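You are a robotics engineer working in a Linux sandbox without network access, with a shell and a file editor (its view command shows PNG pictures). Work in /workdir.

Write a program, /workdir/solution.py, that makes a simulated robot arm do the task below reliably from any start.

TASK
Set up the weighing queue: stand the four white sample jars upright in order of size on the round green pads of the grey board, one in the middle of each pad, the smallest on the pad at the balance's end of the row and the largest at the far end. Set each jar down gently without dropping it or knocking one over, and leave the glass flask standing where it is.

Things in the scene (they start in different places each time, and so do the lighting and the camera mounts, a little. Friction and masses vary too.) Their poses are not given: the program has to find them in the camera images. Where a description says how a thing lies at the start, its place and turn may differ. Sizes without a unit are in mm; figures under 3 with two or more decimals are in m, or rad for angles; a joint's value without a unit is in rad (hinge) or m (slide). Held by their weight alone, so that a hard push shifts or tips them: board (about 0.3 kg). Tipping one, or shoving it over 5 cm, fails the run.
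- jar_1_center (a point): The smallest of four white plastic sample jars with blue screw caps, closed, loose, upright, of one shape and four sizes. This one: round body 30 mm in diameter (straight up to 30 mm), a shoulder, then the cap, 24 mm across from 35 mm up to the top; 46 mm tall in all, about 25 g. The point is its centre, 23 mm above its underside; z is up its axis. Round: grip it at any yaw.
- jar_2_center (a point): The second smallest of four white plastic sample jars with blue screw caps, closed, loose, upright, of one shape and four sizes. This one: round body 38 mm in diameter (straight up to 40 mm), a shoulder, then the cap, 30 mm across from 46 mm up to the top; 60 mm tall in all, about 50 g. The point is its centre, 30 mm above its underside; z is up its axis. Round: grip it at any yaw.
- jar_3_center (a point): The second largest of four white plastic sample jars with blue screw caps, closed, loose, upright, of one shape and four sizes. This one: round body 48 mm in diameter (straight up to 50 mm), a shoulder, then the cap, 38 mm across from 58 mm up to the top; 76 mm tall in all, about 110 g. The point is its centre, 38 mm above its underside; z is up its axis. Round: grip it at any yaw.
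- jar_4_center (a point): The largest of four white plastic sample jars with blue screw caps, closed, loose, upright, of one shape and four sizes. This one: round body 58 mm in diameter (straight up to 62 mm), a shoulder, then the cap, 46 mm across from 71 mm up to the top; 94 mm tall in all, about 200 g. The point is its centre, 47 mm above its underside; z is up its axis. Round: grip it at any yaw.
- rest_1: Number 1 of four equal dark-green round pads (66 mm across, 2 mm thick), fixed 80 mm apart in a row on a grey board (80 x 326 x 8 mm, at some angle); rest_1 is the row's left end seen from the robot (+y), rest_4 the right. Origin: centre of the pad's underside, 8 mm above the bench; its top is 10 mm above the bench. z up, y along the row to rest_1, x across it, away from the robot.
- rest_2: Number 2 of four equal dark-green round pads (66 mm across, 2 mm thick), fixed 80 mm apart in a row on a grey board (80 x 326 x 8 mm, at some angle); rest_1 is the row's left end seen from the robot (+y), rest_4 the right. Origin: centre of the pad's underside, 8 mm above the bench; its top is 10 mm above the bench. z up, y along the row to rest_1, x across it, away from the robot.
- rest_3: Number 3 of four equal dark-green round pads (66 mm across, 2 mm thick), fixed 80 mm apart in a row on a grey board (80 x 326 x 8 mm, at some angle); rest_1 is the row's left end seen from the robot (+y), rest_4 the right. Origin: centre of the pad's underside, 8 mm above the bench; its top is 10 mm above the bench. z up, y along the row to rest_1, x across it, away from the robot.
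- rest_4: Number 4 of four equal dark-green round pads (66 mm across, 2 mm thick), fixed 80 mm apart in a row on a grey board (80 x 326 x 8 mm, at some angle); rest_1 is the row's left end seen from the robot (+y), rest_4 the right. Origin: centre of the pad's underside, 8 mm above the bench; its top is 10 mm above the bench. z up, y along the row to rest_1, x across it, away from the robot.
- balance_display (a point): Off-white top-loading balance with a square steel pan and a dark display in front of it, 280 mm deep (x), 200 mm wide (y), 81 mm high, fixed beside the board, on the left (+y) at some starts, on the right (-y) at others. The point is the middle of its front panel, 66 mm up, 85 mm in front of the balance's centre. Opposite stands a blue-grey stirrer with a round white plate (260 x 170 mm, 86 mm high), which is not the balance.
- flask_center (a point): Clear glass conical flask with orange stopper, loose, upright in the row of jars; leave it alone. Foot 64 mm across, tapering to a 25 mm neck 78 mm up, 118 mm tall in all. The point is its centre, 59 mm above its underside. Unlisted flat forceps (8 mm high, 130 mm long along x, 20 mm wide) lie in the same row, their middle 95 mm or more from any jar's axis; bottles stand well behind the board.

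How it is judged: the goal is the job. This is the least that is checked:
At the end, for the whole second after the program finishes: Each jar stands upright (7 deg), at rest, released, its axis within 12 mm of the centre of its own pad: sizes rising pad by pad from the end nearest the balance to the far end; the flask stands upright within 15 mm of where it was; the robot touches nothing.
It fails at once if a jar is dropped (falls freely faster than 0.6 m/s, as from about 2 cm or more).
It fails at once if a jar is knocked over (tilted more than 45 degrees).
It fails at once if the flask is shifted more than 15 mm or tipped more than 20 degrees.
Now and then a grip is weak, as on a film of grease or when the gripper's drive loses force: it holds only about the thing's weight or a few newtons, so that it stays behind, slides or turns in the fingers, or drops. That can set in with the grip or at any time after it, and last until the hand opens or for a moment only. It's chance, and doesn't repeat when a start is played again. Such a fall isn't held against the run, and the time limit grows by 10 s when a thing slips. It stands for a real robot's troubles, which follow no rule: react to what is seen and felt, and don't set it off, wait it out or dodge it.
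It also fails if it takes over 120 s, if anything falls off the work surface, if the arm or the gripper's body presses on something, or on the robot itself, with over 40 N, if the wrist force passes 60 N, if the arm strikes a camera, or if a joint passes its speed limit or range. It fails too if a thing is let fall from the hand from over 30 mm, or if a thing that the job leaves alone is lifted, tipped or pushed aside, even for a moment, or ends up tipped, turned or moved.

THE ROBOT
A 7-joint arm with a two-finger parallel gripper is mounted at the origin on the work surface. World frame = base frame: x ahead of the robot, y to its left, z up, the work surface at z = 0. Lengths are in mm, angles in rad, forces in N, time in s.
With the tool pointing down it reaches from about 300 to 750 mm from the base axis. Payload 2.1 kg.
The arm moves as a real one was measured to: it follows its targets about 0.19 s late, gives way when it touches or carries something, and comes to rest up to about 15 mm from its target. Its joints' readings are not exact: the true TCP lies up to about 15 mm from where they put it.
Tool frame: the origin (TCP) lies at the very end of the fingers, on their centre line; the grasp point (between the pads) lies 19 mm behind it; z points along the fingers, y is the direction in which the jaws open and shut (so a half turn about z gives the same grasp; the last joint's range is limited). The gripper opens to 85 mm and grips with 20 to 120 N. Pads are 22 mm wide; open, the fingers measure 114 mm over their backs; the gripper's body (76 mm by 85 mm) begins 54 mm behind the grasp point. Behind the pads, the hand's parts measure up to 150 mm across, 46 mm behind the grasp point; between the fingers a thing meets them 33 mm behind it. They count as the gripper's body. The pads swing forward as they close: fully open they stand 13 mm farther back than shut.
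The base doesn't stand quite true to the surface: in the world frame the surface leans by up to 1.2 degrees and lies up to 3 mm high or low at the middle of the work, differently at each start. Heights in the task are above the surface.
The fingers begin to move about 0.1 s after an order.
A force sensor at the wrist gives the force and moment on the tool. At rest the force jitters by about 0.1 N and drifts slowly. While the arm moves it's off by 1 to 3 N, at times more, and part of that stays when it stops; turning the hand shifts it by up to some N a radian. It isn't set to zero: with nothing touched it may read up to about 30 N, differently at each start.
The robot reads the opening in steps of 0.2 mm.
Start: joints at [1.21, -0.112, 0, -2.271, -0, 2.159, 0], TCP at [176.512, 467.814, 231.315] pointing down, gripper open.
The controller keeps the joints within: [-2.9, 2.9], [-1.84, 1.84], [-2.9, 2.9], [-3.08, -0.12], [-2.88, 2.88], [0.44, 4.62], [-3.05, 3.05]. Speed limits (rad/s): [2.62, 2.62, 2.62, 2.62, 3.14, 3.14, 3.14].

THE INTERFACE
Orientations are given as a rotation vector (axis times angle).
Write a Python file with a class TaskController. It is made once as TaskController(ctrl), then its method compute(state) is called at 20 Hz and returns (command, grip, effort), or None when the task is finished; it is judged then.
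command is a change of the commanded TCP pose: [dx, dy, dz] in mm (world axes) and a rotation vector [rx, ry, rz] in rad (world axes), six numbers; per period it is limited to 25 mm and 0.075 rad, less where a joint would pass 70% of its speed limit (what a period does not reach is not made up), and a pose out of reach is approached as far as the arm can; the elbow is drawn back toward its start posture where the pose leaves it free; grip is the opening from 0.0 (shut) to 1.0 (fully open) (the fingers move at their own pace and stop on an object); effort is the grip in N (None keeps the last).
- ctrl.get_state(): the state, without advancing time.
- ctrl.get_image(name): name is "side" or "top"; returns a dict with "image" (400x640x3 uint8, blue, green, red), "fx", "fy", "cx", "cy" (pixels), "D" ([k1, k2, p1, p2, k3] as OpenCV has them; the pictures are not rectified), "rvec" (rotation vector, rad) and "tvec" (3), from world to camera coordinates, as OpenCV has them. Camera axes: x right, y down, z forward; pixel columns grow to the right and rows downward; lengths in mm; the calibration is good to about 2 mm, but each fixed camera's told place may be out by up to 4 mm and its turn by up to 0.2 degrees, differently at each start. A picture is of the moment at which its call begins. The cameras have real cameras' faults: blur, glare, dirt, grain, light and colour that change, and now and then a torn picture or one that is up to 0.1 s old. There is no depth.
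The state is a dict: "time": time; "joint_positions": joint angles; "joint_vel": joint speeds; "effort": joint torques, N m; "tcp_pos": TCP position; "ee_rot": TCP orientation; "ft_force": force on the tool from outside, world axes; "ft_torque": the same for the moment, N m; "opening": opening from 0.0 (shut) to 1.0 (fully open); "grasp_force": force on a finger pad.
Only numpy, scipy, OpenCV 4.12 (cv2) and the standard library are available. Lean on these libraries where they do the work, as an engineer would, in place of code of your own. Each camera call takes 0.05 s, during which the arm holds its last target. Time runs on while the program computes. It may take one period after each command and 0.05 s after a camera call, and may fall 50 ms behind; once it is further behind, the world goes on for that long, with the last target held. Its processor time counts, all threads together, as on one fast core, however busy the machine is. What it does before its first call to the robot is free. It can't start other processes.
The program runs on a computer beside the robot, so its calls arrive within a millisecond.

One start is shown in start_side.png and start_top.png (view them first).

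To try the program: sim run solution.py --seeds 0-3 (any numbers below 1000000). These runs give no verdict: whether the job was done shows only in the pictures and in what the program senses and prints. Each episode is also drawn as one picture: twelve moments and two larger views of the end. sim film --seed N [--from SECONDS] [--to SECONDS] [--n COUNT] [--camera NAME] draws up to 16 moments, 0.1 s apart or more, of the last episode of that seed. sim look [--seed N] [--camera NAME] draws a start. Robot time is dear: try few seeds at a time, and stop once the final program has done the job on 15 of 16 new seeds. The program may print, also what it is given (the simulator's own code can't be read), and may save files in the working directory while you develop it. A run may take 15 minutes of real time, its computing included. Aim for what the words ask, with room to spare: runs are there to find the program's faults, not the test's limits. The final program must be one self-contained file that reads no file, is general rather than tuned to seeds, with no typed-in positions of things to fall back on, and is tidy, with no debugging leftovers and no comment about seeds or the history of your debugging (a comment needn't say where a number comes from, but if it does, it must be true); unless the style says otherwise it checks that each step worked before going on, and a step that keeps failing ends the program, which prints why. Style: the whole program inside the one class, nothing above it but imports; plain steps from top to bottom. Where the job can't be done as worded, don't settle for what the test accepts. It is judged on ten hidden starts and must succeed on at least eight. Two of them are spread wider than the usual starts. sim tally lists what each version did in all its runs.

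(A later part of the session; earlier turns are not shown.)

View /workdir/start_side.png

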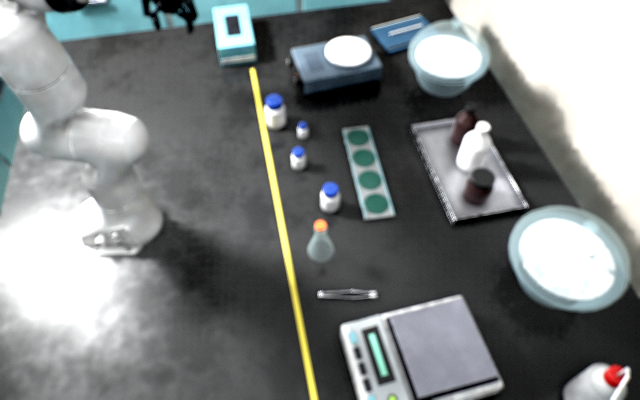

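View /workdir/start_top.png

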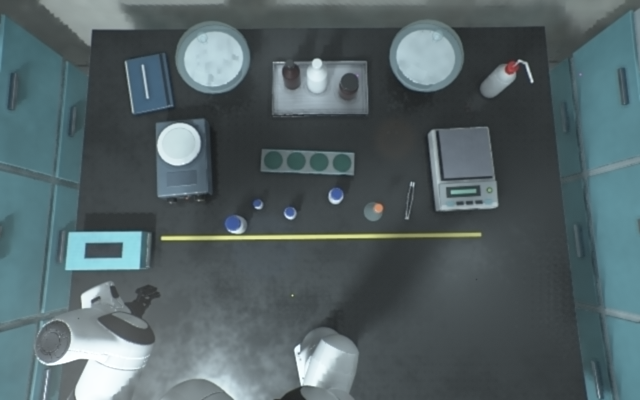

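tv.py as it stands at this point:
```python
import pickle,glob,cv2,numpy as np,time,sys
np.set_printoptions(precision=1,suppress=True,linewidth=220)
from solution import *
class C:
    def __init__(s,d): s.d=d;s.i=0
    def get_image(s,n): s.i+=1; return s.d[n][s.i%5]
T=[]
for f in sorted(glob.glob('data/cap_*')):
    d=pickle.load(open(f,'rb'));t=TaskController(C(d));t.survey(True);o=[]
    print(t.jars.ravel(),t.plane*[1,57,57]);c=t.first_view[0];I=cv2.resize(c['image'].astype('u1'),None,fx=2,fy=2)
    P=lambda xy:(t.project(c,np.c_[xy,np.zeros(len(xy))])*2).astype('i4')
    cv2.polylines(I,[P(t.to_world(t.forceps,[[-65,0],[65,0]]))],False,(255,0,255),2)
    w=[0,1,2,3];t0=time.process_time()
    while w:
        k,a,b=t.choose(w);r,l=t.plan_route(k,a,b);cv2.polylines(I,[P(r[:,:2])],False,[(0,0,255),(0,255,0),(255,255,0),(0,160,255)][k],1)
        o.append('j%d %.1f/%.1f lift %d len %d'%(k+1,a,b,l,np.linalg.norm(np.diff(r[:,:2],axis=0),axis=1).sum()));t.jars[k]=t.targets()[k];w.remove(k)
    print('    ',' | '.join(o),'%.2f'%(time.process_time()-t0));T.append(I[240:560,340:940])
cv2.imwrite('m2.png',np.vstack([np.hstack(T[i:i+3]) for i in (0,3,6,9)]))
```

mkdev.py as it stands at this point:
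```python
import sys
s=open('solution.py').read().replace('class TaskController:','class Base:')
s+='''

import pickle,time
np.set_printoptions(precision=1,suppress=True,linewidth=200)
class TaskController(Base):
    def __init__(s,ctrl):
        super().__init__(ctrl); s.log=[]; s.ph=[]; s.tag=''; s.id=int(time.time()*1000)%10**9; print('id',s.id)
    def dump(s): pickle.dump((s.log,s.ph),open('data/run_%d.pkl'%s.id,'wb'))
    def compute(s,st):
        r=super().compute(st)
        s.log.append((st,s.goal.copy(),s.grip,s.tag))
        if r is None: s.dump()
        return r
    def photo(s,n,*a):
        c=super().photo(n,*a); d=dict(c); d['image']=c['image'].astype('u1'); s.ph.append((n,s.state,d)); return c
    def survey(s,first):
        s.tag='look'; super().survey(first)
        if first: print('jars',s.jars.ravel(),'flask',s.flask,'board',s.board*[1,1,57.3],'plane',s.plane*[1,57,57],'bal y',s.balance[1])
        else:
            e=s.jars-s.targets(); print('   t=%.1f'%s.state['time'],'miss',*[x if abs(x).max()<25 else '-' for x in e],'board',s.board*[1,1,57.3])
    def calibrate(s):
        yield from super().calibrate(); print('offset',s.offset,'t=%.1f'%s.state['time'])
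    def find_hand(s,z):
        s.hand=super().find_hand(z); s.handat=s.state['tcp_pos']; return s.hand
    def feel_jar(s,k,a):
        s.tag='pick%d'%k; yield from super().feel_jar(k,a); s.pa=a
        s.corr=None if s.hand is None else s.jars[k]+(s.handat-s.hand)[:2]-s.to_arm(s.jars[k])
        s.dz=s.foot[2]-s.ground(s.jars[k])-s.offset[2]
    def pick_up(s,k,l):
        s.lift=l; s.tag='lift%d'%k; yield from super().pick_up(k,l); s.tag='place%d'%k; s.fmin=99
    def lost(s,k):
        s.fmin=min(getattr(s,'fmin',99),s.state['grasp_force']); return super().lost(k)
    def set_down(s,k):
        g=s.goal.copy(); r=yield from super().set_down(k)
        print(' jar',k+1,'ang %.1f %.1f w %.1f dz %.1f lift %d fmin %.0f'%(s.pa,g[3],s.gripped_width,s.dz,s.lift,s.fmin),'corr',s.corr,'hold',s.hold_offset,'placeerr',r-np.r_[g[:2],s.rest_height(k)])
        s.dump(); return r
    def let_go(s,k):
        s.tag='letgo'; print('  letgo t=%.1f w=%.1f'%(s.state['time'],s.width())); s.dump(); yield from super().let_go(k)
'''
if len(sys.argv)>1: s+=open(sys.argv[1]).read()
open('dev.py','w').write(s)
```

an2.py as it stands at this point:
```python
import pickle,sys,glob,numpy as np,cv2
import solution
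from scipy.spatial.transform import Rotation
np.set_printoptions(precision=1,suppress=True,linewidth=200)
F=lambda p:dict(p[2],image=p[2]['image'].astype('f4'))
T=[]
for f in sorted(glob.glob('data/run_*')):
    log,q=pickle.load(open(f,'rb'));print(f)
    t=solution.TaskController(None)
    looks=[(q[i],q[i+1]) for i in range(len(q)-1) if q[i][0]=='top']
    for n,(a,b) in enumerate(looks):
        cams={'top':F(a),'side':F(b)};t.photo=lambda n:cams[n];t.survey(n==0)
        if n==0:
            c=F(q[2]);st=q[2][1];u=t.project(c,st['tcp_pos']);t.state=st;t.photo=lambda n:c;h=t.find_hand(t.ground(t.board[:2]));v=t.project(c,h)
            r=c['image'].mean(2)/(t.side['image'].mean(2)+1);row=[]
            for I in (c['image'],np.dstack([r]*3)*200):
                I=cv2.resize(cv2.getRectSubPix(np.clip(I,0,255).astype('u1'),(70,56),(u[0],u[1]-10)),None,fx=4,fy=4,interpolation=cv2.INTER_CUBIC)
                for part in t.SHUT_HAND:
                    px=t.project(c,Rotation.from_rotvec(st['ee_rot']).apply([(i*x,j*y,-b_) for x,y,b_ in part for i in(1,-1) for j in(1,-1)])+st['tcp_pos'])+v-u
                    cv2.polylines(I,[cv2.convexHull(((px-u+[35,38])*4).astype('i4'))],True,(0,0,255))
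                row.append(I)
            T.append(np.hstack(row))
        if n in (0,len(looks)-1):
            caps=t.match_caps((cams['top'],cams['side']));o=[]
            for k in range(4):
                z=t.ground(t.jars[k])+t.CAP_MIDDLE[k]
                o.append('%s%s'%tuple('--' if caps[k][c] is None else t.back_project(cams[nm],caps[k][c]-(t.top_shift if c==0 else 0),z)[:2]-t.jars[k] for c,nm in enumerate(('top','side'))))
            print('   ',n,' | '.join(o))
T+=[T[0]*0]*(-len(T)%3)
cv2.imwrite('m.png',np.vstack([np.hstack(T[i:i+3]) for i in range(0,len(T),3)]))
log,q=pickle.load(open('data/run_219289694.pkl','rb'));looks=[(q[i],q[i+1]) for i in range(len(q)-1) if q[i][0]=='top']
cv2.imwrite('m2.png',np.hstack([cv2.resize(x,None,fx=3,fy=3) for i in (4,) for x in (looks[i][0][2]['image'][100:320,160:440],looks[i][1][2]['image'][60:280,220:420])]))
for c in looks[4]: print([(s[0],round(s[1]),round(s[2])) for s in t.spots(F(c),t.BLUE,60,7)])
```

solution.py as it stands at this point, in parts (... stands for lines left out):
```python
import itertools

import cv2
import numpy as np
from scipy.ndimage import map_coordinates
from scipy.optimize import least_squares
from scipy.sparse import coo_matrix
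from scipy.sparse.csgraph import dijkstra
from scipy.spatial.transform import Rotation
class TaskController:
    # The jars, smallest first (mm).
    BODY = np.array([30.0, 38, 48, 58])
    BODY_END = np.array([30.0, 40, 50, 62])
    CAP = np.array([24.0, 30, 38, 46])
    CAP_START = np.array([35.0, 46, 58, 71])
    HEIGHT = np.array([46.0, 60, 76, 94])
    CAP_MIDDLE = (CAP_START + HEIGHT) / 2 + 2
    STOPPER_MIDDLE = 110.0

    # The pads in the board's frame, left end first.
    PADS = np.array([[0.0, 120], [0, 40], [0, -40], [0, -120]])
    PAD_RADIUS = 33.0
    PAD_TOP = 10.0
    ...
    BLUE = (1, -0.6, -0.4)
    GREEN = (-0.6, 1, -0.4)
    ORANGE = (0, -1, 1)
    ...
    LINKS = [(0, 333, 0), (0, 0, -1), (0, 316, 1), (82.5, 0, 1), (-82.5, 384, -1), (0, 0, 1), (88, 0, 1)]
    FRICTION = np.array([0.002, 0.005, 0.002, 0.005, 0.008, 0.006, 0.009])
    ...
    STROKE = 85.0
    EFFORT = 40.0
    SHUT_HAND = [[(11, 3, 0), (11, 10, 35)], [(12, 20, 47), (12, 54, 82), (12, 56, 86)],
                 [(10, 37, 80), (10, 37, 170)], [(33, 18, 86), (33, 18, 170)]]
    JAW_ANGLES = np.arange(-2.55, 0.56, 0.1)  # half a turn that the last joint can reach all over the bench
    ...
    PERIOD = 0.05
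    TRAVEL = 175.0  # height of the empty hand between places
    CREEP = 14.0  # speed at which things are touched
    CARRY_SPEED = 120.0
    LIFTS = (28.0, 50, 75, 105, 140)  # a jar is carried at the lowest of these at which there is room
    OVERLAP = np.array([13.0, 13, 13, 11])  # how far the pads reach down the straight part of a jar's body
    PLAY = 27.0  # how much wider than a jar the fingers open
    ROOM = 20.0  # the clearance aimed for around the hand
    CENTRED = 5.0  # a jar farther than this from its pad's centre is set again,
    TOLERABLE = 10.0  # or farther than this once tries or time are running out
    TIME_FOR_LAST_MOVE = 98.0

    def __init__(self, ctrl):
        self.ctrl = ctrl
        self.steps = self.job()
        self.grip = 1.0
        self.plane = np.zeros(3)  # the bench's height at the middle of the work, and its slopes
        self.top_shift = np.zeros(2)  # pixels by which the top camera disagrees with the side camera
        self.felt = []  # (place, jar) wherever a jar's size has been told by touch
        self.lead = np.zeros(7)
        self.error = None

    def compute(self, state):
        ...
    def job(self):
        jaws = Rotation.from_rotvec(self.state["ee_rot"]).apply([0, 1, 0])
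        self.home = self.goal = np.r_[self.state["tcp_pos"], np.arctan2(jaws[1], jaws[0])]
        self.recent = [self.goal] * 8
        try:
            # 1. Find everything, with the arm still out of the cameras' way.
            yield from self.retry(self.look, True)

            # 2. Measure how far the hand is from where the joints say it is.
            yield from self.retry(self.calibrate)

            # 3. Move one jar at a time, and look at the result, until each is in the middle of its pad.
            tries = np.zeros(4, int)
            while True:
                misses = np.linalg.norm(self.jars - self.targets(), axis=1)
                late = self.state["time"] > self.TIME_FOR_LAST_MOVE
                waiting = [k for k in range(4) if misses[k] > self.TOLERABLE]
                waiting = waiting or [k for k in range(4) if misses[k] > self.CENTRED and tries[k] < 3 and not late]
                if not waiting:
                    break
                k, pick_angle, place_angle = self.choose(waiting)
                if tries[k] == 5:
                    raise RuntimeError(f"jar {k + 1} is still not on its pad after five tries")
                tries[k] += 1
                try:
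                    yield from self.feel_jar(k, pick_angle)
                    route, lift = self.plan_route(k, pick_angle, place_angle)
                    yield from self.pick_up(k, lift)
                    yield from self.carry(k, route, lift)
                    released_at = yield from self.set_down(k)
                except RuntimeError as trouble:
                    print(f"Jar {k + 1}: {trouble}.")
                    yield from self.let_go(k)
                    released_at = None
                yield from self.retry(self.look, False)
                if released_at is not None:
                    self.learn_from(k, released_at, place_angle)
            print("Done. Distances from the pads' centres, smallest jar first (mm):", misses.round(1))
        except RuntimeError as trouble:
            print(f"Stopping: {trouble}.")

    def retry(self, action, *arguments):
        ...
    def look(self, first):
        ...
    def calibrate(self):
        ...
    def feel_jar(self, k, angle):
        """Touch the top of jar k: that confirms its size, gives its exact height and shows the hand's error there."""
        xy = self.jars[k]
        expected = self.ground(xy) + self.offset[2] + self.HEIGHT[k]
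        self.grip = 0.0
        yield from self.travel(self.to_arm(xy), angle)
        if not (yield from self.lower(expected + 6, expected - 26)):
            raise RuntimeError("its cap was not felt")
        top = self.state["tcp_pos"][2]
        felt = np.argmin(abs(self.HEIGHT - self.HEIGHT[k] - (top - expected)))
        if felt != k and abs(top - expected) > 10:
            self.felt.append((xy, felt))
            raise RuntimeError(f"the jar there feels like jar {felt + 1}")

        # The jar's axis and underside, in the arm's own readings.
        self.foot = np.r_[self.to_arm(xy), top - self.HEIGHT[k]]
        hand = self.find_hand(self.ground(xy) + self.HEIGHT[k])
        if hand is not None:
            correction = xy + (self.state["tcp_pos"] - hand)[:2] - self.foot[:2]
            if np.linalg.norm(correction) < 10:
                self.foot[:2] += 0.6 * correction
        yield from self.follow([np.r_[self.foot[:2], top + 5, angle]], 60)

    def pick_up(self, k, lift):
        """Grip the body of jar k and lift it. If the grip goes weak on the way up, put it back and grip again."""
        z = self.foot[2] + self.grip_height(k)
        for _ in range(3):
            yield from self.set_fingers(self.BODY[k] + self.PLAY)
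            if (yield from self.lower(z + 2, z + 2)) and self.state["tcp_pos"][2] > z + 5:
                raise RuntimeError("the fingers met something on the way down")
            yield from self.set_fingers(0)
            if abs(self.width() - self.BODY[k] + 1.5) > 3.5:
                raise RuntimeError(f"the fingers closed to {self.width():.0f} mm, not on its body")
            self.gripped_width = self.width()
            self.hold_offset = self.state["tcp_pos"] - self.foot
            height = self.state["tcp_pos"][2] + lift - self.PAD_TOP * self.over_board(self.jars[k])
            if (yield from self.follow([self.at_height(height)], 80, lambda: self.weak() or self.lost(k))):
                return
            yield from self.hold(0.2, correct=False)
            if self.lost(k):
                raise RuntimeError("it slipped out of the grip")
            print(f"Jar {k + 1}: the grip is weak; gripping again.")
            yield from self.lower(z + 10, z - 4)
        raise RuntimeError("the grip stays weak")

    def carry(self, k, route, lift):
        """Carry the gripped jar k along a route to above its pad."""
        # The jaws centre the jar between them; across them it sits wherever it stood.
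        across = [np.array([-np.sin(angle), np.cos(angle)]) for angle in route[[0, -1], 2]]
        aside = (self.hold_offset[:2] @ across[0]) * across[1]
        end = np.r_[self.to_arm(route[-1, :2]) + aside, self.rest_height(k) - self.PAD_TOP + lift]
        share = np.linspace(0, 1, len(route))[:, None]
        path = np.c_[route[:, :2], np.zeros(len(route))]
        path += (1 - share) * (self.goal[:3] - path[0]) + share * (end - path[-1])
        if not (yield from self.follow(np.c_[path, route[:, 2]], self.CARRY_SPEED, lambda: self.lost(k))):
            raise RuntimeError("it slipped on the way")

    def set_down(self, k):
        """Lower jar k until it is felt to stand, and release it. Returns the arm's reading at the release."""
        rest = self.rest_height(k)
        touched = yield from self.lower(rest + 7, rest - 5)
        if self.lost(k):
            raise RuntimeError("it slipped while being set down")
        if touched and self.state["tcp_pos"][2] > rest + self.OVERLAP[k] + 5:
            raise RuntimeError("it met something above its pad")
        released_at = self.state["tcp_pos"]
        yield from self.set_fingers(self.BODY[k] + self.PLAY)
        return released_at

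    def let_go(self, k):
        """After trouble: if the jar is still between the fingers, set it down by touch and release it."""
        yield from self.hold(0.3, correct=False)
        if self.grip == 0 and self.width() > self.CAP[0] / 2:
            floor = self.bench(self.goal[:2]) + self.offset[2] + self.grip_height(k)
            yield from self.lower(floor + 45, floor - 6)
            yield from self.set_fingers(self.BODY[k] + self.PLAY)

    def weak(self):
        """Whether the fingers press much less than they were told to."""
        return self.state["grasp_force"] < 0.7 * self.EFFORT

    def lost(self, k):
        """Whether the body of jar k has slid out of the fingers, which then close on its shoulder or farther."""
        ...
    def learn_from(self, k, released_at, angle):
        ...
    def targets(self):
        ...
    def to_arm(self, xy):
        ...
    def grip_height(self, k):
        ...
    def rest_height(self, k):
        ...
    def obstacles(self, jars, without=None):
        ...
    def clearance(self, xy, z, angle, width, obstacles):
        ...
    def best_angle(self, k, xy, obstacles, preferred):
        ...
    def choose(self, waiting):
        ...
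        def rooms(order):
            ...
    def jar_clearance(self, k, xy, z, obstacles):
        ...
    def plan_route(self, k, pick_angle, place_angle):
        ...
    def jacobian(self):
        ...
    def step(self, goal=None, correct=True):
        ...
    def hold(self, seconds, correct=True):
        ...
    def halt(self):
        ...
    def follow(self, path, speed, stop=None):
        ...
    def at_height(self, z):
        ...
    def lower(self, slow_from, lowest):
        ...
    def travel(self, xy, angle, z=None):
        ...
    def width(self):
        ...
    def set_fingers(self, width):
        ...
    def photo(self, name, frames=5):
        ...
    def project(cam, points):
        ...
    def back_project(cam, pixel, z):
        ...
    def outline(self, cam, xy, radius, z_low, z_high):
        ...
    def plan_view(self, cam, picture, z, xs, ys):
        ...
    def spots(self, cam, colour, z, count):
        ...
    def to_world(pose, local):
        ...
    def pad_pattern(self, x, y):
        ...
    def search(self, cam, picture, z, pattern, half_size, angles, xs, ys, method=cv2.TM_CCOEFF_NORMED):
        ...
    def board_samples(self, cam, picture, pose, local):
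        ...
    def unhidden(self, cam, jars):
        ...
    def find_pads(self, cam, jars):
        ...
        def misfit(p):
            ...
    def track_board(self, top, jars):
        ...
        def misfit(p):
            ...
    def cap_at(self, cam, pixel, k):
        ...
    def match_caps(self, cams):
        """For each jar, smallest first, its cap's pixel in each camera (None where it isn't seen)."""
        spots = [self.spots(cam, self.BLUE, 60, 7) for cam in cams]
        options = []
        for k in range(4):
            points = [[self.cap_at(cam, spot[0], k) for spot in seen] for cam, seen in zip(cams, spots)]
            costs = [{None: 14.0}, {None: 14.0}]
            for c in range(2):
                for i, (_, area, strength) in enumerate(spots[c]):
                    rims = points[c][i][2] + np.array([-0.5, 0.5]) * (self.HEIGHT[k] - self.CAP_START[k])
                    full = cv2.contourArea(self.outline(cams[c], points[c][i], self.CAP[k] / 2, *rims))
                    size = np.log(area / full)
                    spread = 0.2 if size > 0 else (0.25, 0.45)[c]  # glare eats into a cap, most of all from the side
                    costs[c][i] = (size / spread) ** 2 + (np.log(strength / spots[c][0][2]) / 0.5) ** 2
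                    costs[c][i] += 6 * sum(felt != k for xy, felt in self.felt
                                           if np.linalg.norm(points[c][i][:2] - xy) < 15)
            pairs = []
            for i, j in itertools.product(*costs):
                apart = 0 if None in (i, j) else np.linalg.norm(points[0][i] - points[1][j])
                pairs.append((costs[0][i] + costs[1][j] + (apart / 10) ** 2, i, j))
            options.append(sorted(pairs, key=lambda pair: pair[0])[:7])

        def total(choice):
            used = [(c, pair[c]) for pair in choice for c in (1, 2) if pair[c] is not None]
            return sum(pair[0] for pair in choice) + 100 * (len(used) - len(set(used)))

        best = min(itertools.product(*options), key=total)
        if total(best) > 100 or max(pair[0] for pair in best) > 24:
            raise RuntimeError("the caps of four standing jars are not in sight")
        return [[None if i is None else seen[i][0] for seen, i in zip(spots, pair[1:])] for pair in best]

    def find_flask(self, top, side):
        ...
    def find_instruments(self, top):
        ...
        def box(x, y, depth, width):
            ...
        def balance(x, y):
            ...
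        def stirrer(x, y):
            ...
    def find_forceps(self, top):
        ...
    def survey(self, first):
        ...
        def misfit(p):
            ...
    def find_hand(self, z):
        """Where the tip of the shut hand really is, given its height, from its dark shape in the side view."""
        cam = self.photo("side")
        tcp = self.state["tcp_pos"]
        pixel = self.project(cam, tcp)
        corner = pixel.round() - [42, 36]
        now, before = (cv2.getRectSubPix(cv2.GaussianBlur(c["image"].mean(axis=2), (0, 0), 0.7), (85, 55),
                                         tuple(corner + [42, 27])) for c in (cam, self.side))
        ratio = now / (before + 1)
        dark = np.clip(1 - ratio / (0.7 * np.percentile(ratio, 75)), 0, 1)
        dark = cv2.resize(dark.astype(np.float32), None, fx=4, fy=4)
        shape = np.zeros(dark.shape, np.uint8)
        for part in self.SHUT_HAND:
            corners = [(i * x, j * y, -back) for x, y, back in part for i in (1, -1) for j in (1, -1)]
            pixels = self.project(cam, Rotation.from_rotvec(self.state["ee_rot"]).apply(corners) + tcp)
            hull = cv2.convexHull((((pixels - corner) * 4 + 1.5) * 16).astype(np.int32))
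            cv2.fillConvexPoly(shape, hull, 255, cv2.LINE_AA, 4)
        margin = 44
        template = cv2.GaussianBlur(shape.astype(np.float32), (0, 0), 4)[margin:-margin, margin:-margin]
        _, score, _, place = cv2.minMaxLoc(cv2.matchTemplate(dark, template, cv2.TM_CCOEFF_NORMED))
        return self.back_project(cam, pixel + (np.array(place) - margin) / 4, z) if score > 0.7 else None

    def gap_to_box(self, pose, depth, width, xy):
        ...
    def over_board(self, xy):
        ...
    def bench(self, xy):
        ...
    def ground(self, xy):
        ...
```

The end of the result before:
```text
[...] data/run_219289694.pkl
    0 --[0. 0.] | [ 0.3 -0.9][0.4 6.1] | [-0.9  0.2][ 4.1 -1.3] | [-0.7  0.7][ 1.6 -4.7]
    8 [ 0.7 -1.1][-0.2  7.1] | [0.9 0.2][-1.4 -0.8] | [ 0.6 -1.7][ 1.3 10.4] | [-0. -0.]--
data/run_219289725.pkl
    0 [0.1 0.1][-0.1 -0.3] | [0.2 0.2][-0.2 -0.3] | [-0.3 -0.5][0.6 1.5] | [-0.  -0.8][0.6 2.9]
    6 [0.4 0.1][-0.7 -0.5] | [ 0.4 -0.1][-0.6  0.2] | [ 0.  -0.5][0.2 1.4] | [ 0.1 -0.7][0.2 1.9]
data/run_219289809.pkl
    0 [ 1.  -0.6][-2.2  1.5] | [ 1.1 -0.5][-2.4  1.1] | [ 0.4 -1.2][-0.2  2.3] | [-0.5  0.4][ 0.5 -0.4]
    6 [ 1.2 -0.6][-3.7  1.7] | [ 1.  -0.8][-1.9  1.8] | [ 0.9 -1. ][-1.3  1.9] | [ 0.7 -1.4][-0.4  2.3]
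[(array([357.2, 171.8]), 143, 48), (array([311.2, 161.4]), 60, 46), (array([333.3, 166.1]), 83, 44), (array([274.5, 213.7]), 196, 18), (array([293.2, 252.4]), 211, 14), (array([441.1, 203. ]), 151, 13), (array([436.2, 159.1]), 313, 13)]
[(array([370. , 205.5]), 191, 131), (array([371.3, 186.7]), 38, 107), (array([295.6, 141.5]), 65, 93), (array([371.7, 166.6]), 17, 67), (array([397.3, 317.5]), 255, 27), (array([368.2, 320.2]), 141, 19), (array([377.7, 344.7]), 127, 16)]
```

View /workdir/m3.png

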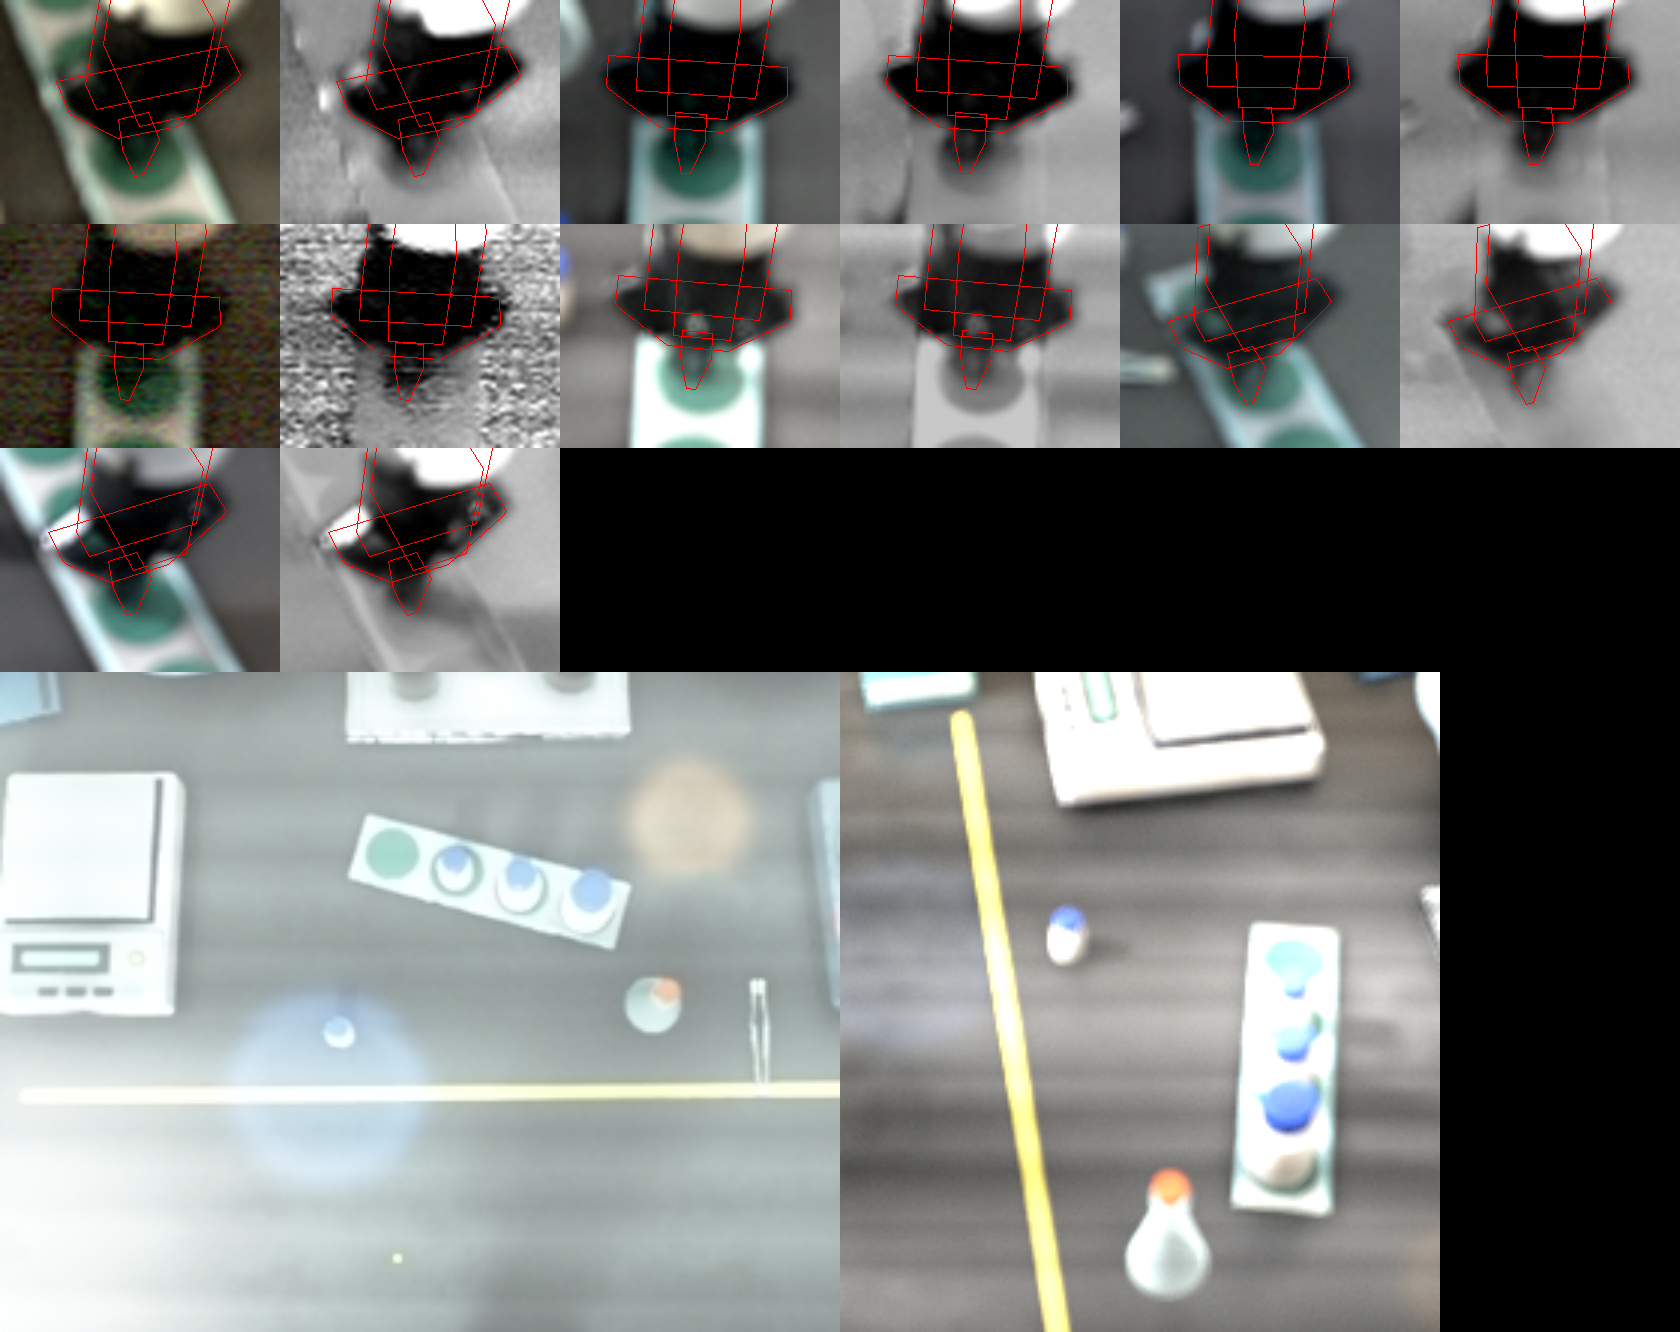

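```bash
cd /workdir; python3 - <<'E'
exec(open('ed.py').read())
rep('(CAP_START + HEIGHT) / 2 + 2','CAP_START + 0.68 * (HEIGHT - CAP_START)  # seen from above, a cap shows mostly its top')
rep('''        self.felt = []  # (place, jar) wherever a jar's size has been told by touch
''','''        self.jars = np.full((4, 2), np.nan)  # where each jar is thought to stand
''')
between('        felt = np.argmin(abs(self.HEIGHT - self','    def pick_up','''        if abs(top - expected) > 10:
            self.relabel(k, self.HEIGHT - self.HEIGHT[k] - (top - expected))
            raise RuntimeError(f"its top was felt {top - expected:+.0f} mm from where it should be")
        self.foot = np.r_[self.to_arm(xy), top - self.HEIGHT[k]]  # middle of its underside, as the arm reads
        yield from self.follow([np.r_[self.foot[:2], top + 5, angle]], 60)

''')
rep('''        """Touch the top of jar k: that confirms its size, gives its exact height and shows the hand's error there."""''','''        """Touch the top of jar k with the shut fingers, which confirms its size and gives its exact height."""''')
rep('''            raise RuntimeError("its cap was not felt")''','''            self.jars[k] = np.nan
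            raise RuntimeError("its cap was not felt")''')
rep('        xy = self.jars[k]\n','        xy = self.jars[k].copy()\n')
rep('''                raise RuntimeError(f"the fingers closed''','''                self.relabel(k, self.BODY - 2 - self.width())
                raise RuntimeError(f"the fingers closed''')
rep('''        released_at = self.state["tcp_pos"]
''','''        released_at = self.state["tcp_pos"]
        self.jars[k] = self.targets()[k]
''')
rep('''self.CARRY_SPEED, lambda: self.lost(k))):
''','''self.CARRY_SPEED, lambda: self.lost(k))):
''')
rep('''        share = np.linspace(0, 1, len(route))[:, None]
''','''        self.jars[k] = np.nan
        share = np.linspace(0, 1, len(route))[:, None]
''')
rep('''    def weak(self):''','''    def relabel(self, k, misfits):
        """What was taken for jar k fits another jar's size better: swap the two."""
        other = np.argmin(abs(misfits))
        if abs(misfits[other]) < 7 and other != k and not self.over_board(self.jars[other]):
            self.jars[[k, other]] = self.jars[[other, k]]

    def weak(self):''')
between('''                    costs[c][i] += 6 * sum''','''        best = min(itertools''','''                    costs[c][i] = min(costs[c][i], 12)
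            pairs = []
            for i, j in itertools.product(*costs):
                seen = [points[c][n] for c, n in enumerate((i, j)) if n is not None]
                if seen:
                    apart = np.linalg.norm(seen[0] - seen[-1])
                    moved = np.nan_to_num(np.linalg.norm(seen[0][:2] - self.jars[k]))
                    cost = costs[0][i] + costs[1][j] + (apart / 10) ** 2 + min((moved / 8) ** 2, 12)
                    pairs.append((cost, i, j, seen[0]))
            options.append(sorted(pairs, key=lambda pair: pair[0])[:7])

        def total(choice):
            """Cost of one option for each jar; no two jars may claim the same spot or the same place."""
            clashes = sum(any(a[c] == b[c] is not None for c in (1, 2)) or math.dist(a[3][:2], b[3][:2]) < 30
                          for a, b in itertools.combinations(choice, 2))
            return sum(pair[0] for pair in choice) + 100 * clashes

''')
rep('import itertools\n','import itertools\nimport math\n')
rep('max(pair[0] for pair in best) > 24','max(pair[0] for pair in best) > 25')
rep('zip(spots, pair[1:])','zip(spots, pair[1:3])')
rep('''        ratio = now / (before + 1)
''','''        black = np.percentile(now, 3)
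        ratio = (now - black) / np.maximum(before - black, 5)
''')
rep('''                waiting = waiting or [k for k in range(4) if misses[k] > self.CENTRED and tries[k] < 3 and not late]
                if not waiting:
                    break
''','''                worst = misses.argmax()
                if not waiting and misses[worst] > self.CENTRED and tries[worst] < 3 and not late:
                    waiting = [worst]
                if not waiting:
                    break
''')
rep('TIME_FOR_LAST_MOVE = 98.0','TIME_FOR_LAST_MOVE = 92.0')
save()
s=open('mkdev.py').read()
between("    def find_hand(s,z)","    def feel_jar","")
between("        s.corr=None","        s.dz=","")
rep("'corr',s.corr,","")
rep("    def let_go(s,k):","""    def learn_from(s,k,r,a):
        print('   hand err along %.1f'%((r[:2]-s.to_arm(s.jars[k]))@[np.cos(a),np.sin(a)])); super().learn_from(k,r,a)
    def let_go(s,k):""")
open('mkdev.py','w').write(s)
E
sed -i 's/t.survey(n==0)/t.jars=t.jars*np.nan;t.survey(n==0)/; s/^            r=c/            print(st["tcp_pos"]-h);r=c/' an2.py; python3 an2.py | head -28; python3 tv.py | grep -v lift
cat > x90.txt <<'E'
    def choose(s,w):
        k,a,b=super().choose(w)
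        if len(w)==4:
            b,room=s.best_angle(k,s.targets()[k],s.obstacles(s.jars,k),-1.57)
        return k,a,b
E
python3 mkdev.py x90.txt; sim run dev.py --seeds 12-15
```

```text
data/run_218494177.pkl
[5.4 3.8 4.4]
    0 [ 0.1 -0. ][-0.1  0. ] | [-0.3 -0.1][0.5 0.3] | [-0.4  0.3][ 0.8 -1.3] | [ 0.3 -0.1][-0.3  0.2]
    7 [ 0.8 -1. ][-1.   1.3] | [ 0.1 -0.6][0.1 1.2] | [-0.2 -0.2][0.3 0.7] | [ 0.5 -0.2][-0.8  0.5]
data/run_218494318.pkl
[ 8.4 -1.5  8.4]
    0 [-0.6  0.1][ 0.8 -0.2] | [-0.2 -0.1][0.3 0.2] | [-0.2 -0.3][0.4 1.2] | [ 0.9 -0.2][-1.7  0.5]
    6 [ 0.5 -0.4][-0.5  0.5] | [-0.2  0.1][ 0.3 -0.1] | [-0.1  0.1][ 0.1 -0.2] | [ 0.6 -0.4][-0.9  0.9]
data/run_218494332.pkl
[ 2.3 -5.6  6.1]
    0 [0.2 0. ][-0.2 -0. ] | [-0.2 -0. ][0.3 0.1] | [-0.3 -0.1][0.3 0.1] | [ 0.6 -0.3][-1.6  1.6]
    4 [ 0.  -0.6][0.2 1.2] | [ 0.4 -0.5][-0.5  0.8] | [ 0.1 -0.3][0.  0.7] | [ 0.5 -0.7][-0.6  2.1]
data/run_219289684.pkl
[11.4  4.7  6.4]
    0 [-0.2 -0.5][0.4 1.2] | [ 0.4 -0.5][-0.7  2.2] | [0.8 0.2][-1.5 -0.7] | [-0.2 -0.4][0.4 1. ]
    7 [ 0.9 -0.3][-1.7  0.7] | [0.6 0.1][-0.9 -0.5] | [ 0.3 -0. ][-0.4 -0. ] | [ 0.4 -0. ][-0.5 -0.1]
data/run_219289694.pkl
[ 4.9 -1.8  2.5]
    0 --[0. 0.] | [ 0.3 -0.9][0.4 6. ] | [-0.8  0.2][ 4.1 -1.5] | [-0.7  0.7][ 1.6 -5.9]
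    8 [ 0.7 -1.1][-0.2  7.2] | [0.9 0.3][-1.4 -1.1] | [ 0.6 -1.6][1.2 9.4] | [ 0. -0.]--
data/run_219289725.pkl
[13.4 10.2  4. ]
    0 [0.1 0.1][-0.2 -0.3] | [0.2 0.2][-0.2 -0.2] | [-0.4 -0.3][0.6 1. ] | [-0.1 -0.6][0.4 1.7]
    6 [0.4 0.1][-0.7 -0.4] | [ 0.4 -0. ][-0.6 -0. ] | [ 0.  -0.3][0.1 0.7] | [ 0.1 -0.3][0.  0.7]
data/run_219289809.pkl
[ 8.6 -4.4  5.1]
    0 [ 1.  -0.7][-2.3  1.7] | [ 1.1 -0.6][-2.5  1.4] | [ 0.4 -1.2][-0.2  2.3] | [-0.5  0.6][ 0.5 -0.6]
    6 [ 1.2 -0.5][-3.7  1.6] | [ 1.  -0.7][-1.9  1.4] | [ 0.9 -0.7][-1.3  1.2] | [ 0.6 -0.8][-0.6  1.2]
[ 480.6  109.6  408.  -363.   505.1  173.4  498.5   -5.6] [ 1.3 -1.  -0.7]
[ 509.7 -124.9  444.6 -177.9  459.9  225.5  487.3  -15.8] [-0.1 -0.3  0.4]
[ 392.4 -241.6  540.8   96.5  360.6 -322.   420.8  229.4] [-0.9 -0.   0.7]
[ 436.7 -220.7  495.    15.3  392.4  358.3  479.1 -134.5] [ 0.2  0.1 -0.3]
[ 478.6  -46.6  575.5  293.   483.6  176.4  506.5 -119.9] [ 0.9 -0.3  0.1]
[ 477.4 -149.7  472.3 -259.1  587.6 -245.8  520.3  344.5] [-0.1 -0.1  0.4]
[ 537.9 -258.   423.5  -84.5  392.6  274.7  453.4   -1.2] [ 1.8 -0.8 -0.1]
[463.1  90.5 395.6 271.5 474.  -31.4 525.5 142.1] [ 0.1 -0.2  0.3]
[ 531.2  251.5  377.9 -268.5  489.8  -24.1  541.7 -103.3] [ 0.5 -0.2 -0.2]
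[ 552.    18.6  429.   -56.3  447.8 -188.3  386.9 -329.5] [ 1.5 -1.4  0. ]
[ 556.   155.9  386.5  384.9  523.2  -99.1  492.  -235.1] [ 1.9 -1.1  0.4]
[440.5 177.6 515.7  39.7 512.8 278.6 389.3 301.7] [ 0.3  0.  -0. ]
seed 12: ran (97.25 s, 0.6 s of it while the program computed)
  peaks (forces smoothed over 0.04 s; joint_speed as a share of its limit): {'wrist_N': 8.74, 'joint_speed': 0.56}
  printed:
    id 219927334
    jars [ 428.2   21.2  438.6  -70.7  467.  -343.3  434.   100.3] flask [ 519.9 -170.7] board [618.8  68.4 -10.7] plane [ 0.2  0.1 -0.2] bal y 475.0
    offset [11.2 -4.1  7. ] t=5.3
     jar 3 ang 0.6 -1.5 w 45.9 dz 1.4 lift 28 fmin 41 hold [ 0.9 -0.5 35.1] placeerr [1.7 0.  1.1]
       t=27.2 miss - - [-7.7  7.6] - board [618.8  68.4 -10.7]
       hand err along 7.9
     jar 3 ang -0.1 -1.5 w 45.9 dz 0.5 lift 28 fmin 41 hold [ 0.3  0.1 34.5] placeerr [0.7 0.2 0.9]
       t=42.2 miss - - [-3.8  1.7] - board [618.8  68.4 -10.7]
       hand err along 1.6
     jar 4 ang -0.1 -0.1 w 55.8 dz -2.9 lift 28 fmin 44 hold [ 0.7 -0.4 46.5] placeerr [-0.2  0.7  1.1]
       t=57.2 miss - - [-3.6  2. ] [-0.9  3.1] board [618.8  68.4 -10.7]
       hand err along 1.0
    Jar 2: the grip is weak; gripping again.
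     jar 2 ang -0.1 -0.1 w 36.3 dz -1.7 lift 28 fmin 41 hold [ 8.3  0.1 19.1] placeerr [-0.4  0.2  0.4]
       t=77.4 miss - [-0.6  4.6] [-3.5  1.6] [-0.9  3.1] board [618.8  68.4 -10.7]
       hand err along 0.9
    Jar 1: the grip is weak; gripping again.
     jar 1 ang -0.1 -0.1 w 28.4 dz -2.6 lift 28 fmin 40 hold [4.1 1.6 9.9] placeerr [-0.7 -0.3  0.2]
       t=95.3 miss [1.5 6.9] [-0.6  4.6] [-3.5  1.7] [-0.8  3.3] board [618.8  68.4 -10.7]
       hand err along -1.1
    Done. Distances from the pads' centres, smallest jar first (mm): [7.1 4.7 3.9 3.4]
seed 13: ran (97.49 s, 0.64 s of it while the program computed)
  peaks (forces smoothed over 0.04 s; joint_speed as a share of its limit): {'wrist_N': 8.09, 'joint_speed': 0.49}
  printed:
    id 219927375
    jars [ 402.5 -159.8  493.5   14.1  481.5 -185.3  529.2  165.7] flask [507.7 272.3] board [641.4  50.7  -8.4] plane [ 1.3 -1.   0.1] bal y -460.0
    offset [ 8.2 -0.5  5. ] t=5.6
     jar 3 ang 0.5 -1.5 w 46.2 dz -2.5 lift 28 fmin 39 hold [ 1.   0.5 33.6] placeerr [1.1 1.4 1. ]
       t=21.6 miss - - [-7.2  8.1] - board [641.4  50.7  -8.4]
       hand err along 7.0
     jar 3 ang -0.1 -1.5 w 46.2 dz 0.5 lift 28 fmin 38 hold [ 0.1  0.  33.9] placeerr [1.  0.4 2.4]
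       t=36.6 miss - - [-4.6  3.9] - board [641.4  50.7  -8.4]
       hand err along 3.6
     jar 4 ang -0.1 -0.1 w 55.8 dz -0.6 lift 28 fmin 43 hold [ 0.2  0.2 45.9] placeerr [-0.2  0.7  1.2]
       t=51.0 miss - - [-4.4  3.2] [-1.9  4.9] board [641.4  50.7  -8.4]
       hand err along 2.3
     jar 2 ang -0.1 -0.1 w 35.8 dz -1.9 lift 28 fmin 40 hold [ 4.3  1.1 27.3] placeerr [ 0.8  0.1 -0.4]
       t=65.8 miss - [-0.   3.4] [-4.4  3.3] [-1.8  5.1] board [641.4  50.7  -8.4]
       hand err along 1.3
     jar 1 ang -0.1 -0.1 w 28.1 dz -3.5 lift 28 fmin 39 hold [ 1.3 -0.5 16.3] placeerr [-0.1 -0.4 -0.8]
       t=82.2 miss [-0.7  3.7] [0.1 3.4] [-4.4  3.3] [-1.8  5. ] board [641.4  50.7  -8.4]
       hand err along 1.2
     jar 3 ang -0.1 -0.1 w 46.2 dz 0.5 lift 28 fmin 41 hold [-0.3 -0.2 33.8] placeerr [0.7 0.5 0.4]
       t=95.6 miss [-1.   3.5] [-0.   3.1] [1.1 1. ] [-1.9  4.9] board [641.4  50.7  -8.4]
       hand err along -0.4
    Done. Distances from the pads' centres, smallest jar first (mm): [3.6 3.1 1.5 5.2]
seed 14: ran (91.17 s, 0.57 s of it while the program computed)
  peaks (forces smoothed over 0.04 s; joint_speed as a share of its limit): {'wrist_N': 8.19, 'joint_speed': 0.53}
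  printed:
    id 219927344
    jars [ 559.8 -306.3  581.3 -172.7  424.7  173.1  508.8 -258.2] flask [444.4 300.9] board [642.6 -20.8  12.9] plane [ 0.7 -0.1 -0.5] bal y 480.0
    offset [7.1 1.6 6.2] t=5.4
     jar 3 ang 0.3 -1.5 w 45.9 dz -3.3 lift 28 fmin 41 hold [ 2.1  1.  35.2] placeerr [-1.3  0.3  0.5]
       t=22.6 miss - - [-5.8  7.4] - board [642.6 -20.8  12.9]
       hand err along 7.2
     jar 4 ang 0.2 -0.2 w 55.8 dz -1.8 lift 75 fmin 43 hold [ 1.5  0.9 45.2] placeerr [ 0.1 -0.2  1.5]
       t=40.6 miss - - [-5.9  7.5] [-0.4  3.1] board [642.6 -20.8  12.9]
       hand err along 1.3
     jar 2 ang -0.9 0.3 w 35.8 dz -0.8 lift 28 fmin 40 hold [ 1.4 -0.4 26.6] placeerr [ 1.9  0.  -0.5]
       t=57.4 miss - [2.1 3.3] [-5.9  7.4] [-0.3  3. ] board [642.6 -20.8  12.9]
       hand err along -1.1
     jar 1 ang 0.3 0.3 w 28.1 dz -0.7 lift 28 fmin 39 hold [ 1.8 -1.2 15.9] placeerr [ 1.6 -0.7 -0.4]
       t=75.4 miss [ 0.4 -1.4] [2.4 3.5] [-5.6  7.1] [0.1 3. ] board [642.6 -20.8  12.9]
       hand err along 1.3
     jar 3 ang 0.3 0.3 w 45.9 dz 0.5 lift 28 fmin 41 hold [-0.  -0.1 34.5] placeerr [1.2 0.4 0.5]
       t=89.3 miss [ 0.3 -1.2] [2.4 3.3] [2.5 1.1] [0.1 2.7] board [642.6 -20.8  12.9]
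       hand err along -1.4
    Done. Distances from the pads' centres, smallest jar first (mm): [1.3 4.1 2.7 2.7]
seed 15: ran (95.67 s, 0.62 s of it while the program computed)
  peaks (forces smoothed over 0.04 s; joint_speed as a share of its limit): {'wrist_N': 8.49, 'joint_speed': 0.45}
  printed:
    id 219927358
    jars [ 433.3 -212.5  512.4  256.8  497.8  -80.4  550.4  150.7] flask [415.4 -30.1] board [636.6  43.4 -15.8] plane [-0.4 -0.3  0.4] bal y -465.0
    offset [7.1 1.1 4.4] t=5.6
     jar 3 ang 0.4 -1.5 w 45.9 dz -2.5 lift 28 fmin 41 hold [ 1.8  0.1 34.8] placeerr [ 1.4 -0.   1.8]
       t=21.4 miss - - [-5.6  5.2] - board [636.6  43.4 -15.8]
       hand err along 5.5
     jar 4 ang 0.1 -0.2 w 55.8 dz 0.1 lift 28 fmin 43 hold [ 0.3  0.4 46. ] placeerr [-0.1  0.9  2.5]
       t=35.4 miss - - [-5.1  4.7] [-2.6  4.4] board [636.6  43.4 -15.8]
       hand err along 3.3
     jar 2 ang -0.2 -0.2 w 35.8 dz 0.7 lift 28 fmin 40 hold [ 2.5  1.  27.1] placeerr [ 1.6  0.7 -0.4]
       t=51.0 miss - [1.3 2.8] [-5.1  4.8] [-2.6  4.4] board [636.6  43.4 -15.8]
       hand err along 0.7
     jar 1 ang -0.2 -0.2 w 27.9 dz -4.5 lift 28 fmin 39 hold [ 2.3 -0.  17.7] placeerr [ 1.5 -1.  -1.2]
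       t=67.2 miss [1.8 0.7] [1.4 2.8] [-5.2  4.7] [-2.6  4.4] board [636.6  43.4 -15.8]
       hand err along 0.2
     jar 3 ang -0.2 -0.2 w 46.2 dz 1.1 lift 28 fmin 41 hold [-0.1 -0.1 33.8] placeerr [0.9 0.6 1.1]
       t=80.5 miss [1.7 0.6] [1.4 2.7] [0.8 0.9] [-2.6  4.5] board [636.6  43.4 -15.8]
       hand err along 0.2
     jar 4 ang -0.2 -0.2 w 55.8 dz 2.3 lift 28 fmin 43 hold [ 0.3  0.3 45.6] placeerr [-0.7  0.2  2.3]
       t=93.8 miss [2.6 0.2] [2.  2.3] [1.6 0.7] [-1.   0.5] board [636.6  43.4 -15.8]
       hand err along 0.4
    Done. Distances from the pads' centres, smallest jar first (mm): [2.6 3.1 1.8 1.1]
seed 12 drawn, picture: /workdir/pics/film_33_12.png
seed 13 drawn, picture: /workdir/pics/film_33_13.png
seed 14 drawn, picture: /workdir/pics/film_33_14.png
seed 15 drawn, picture: /workdir/pics/film_33_15.png
4 run
```

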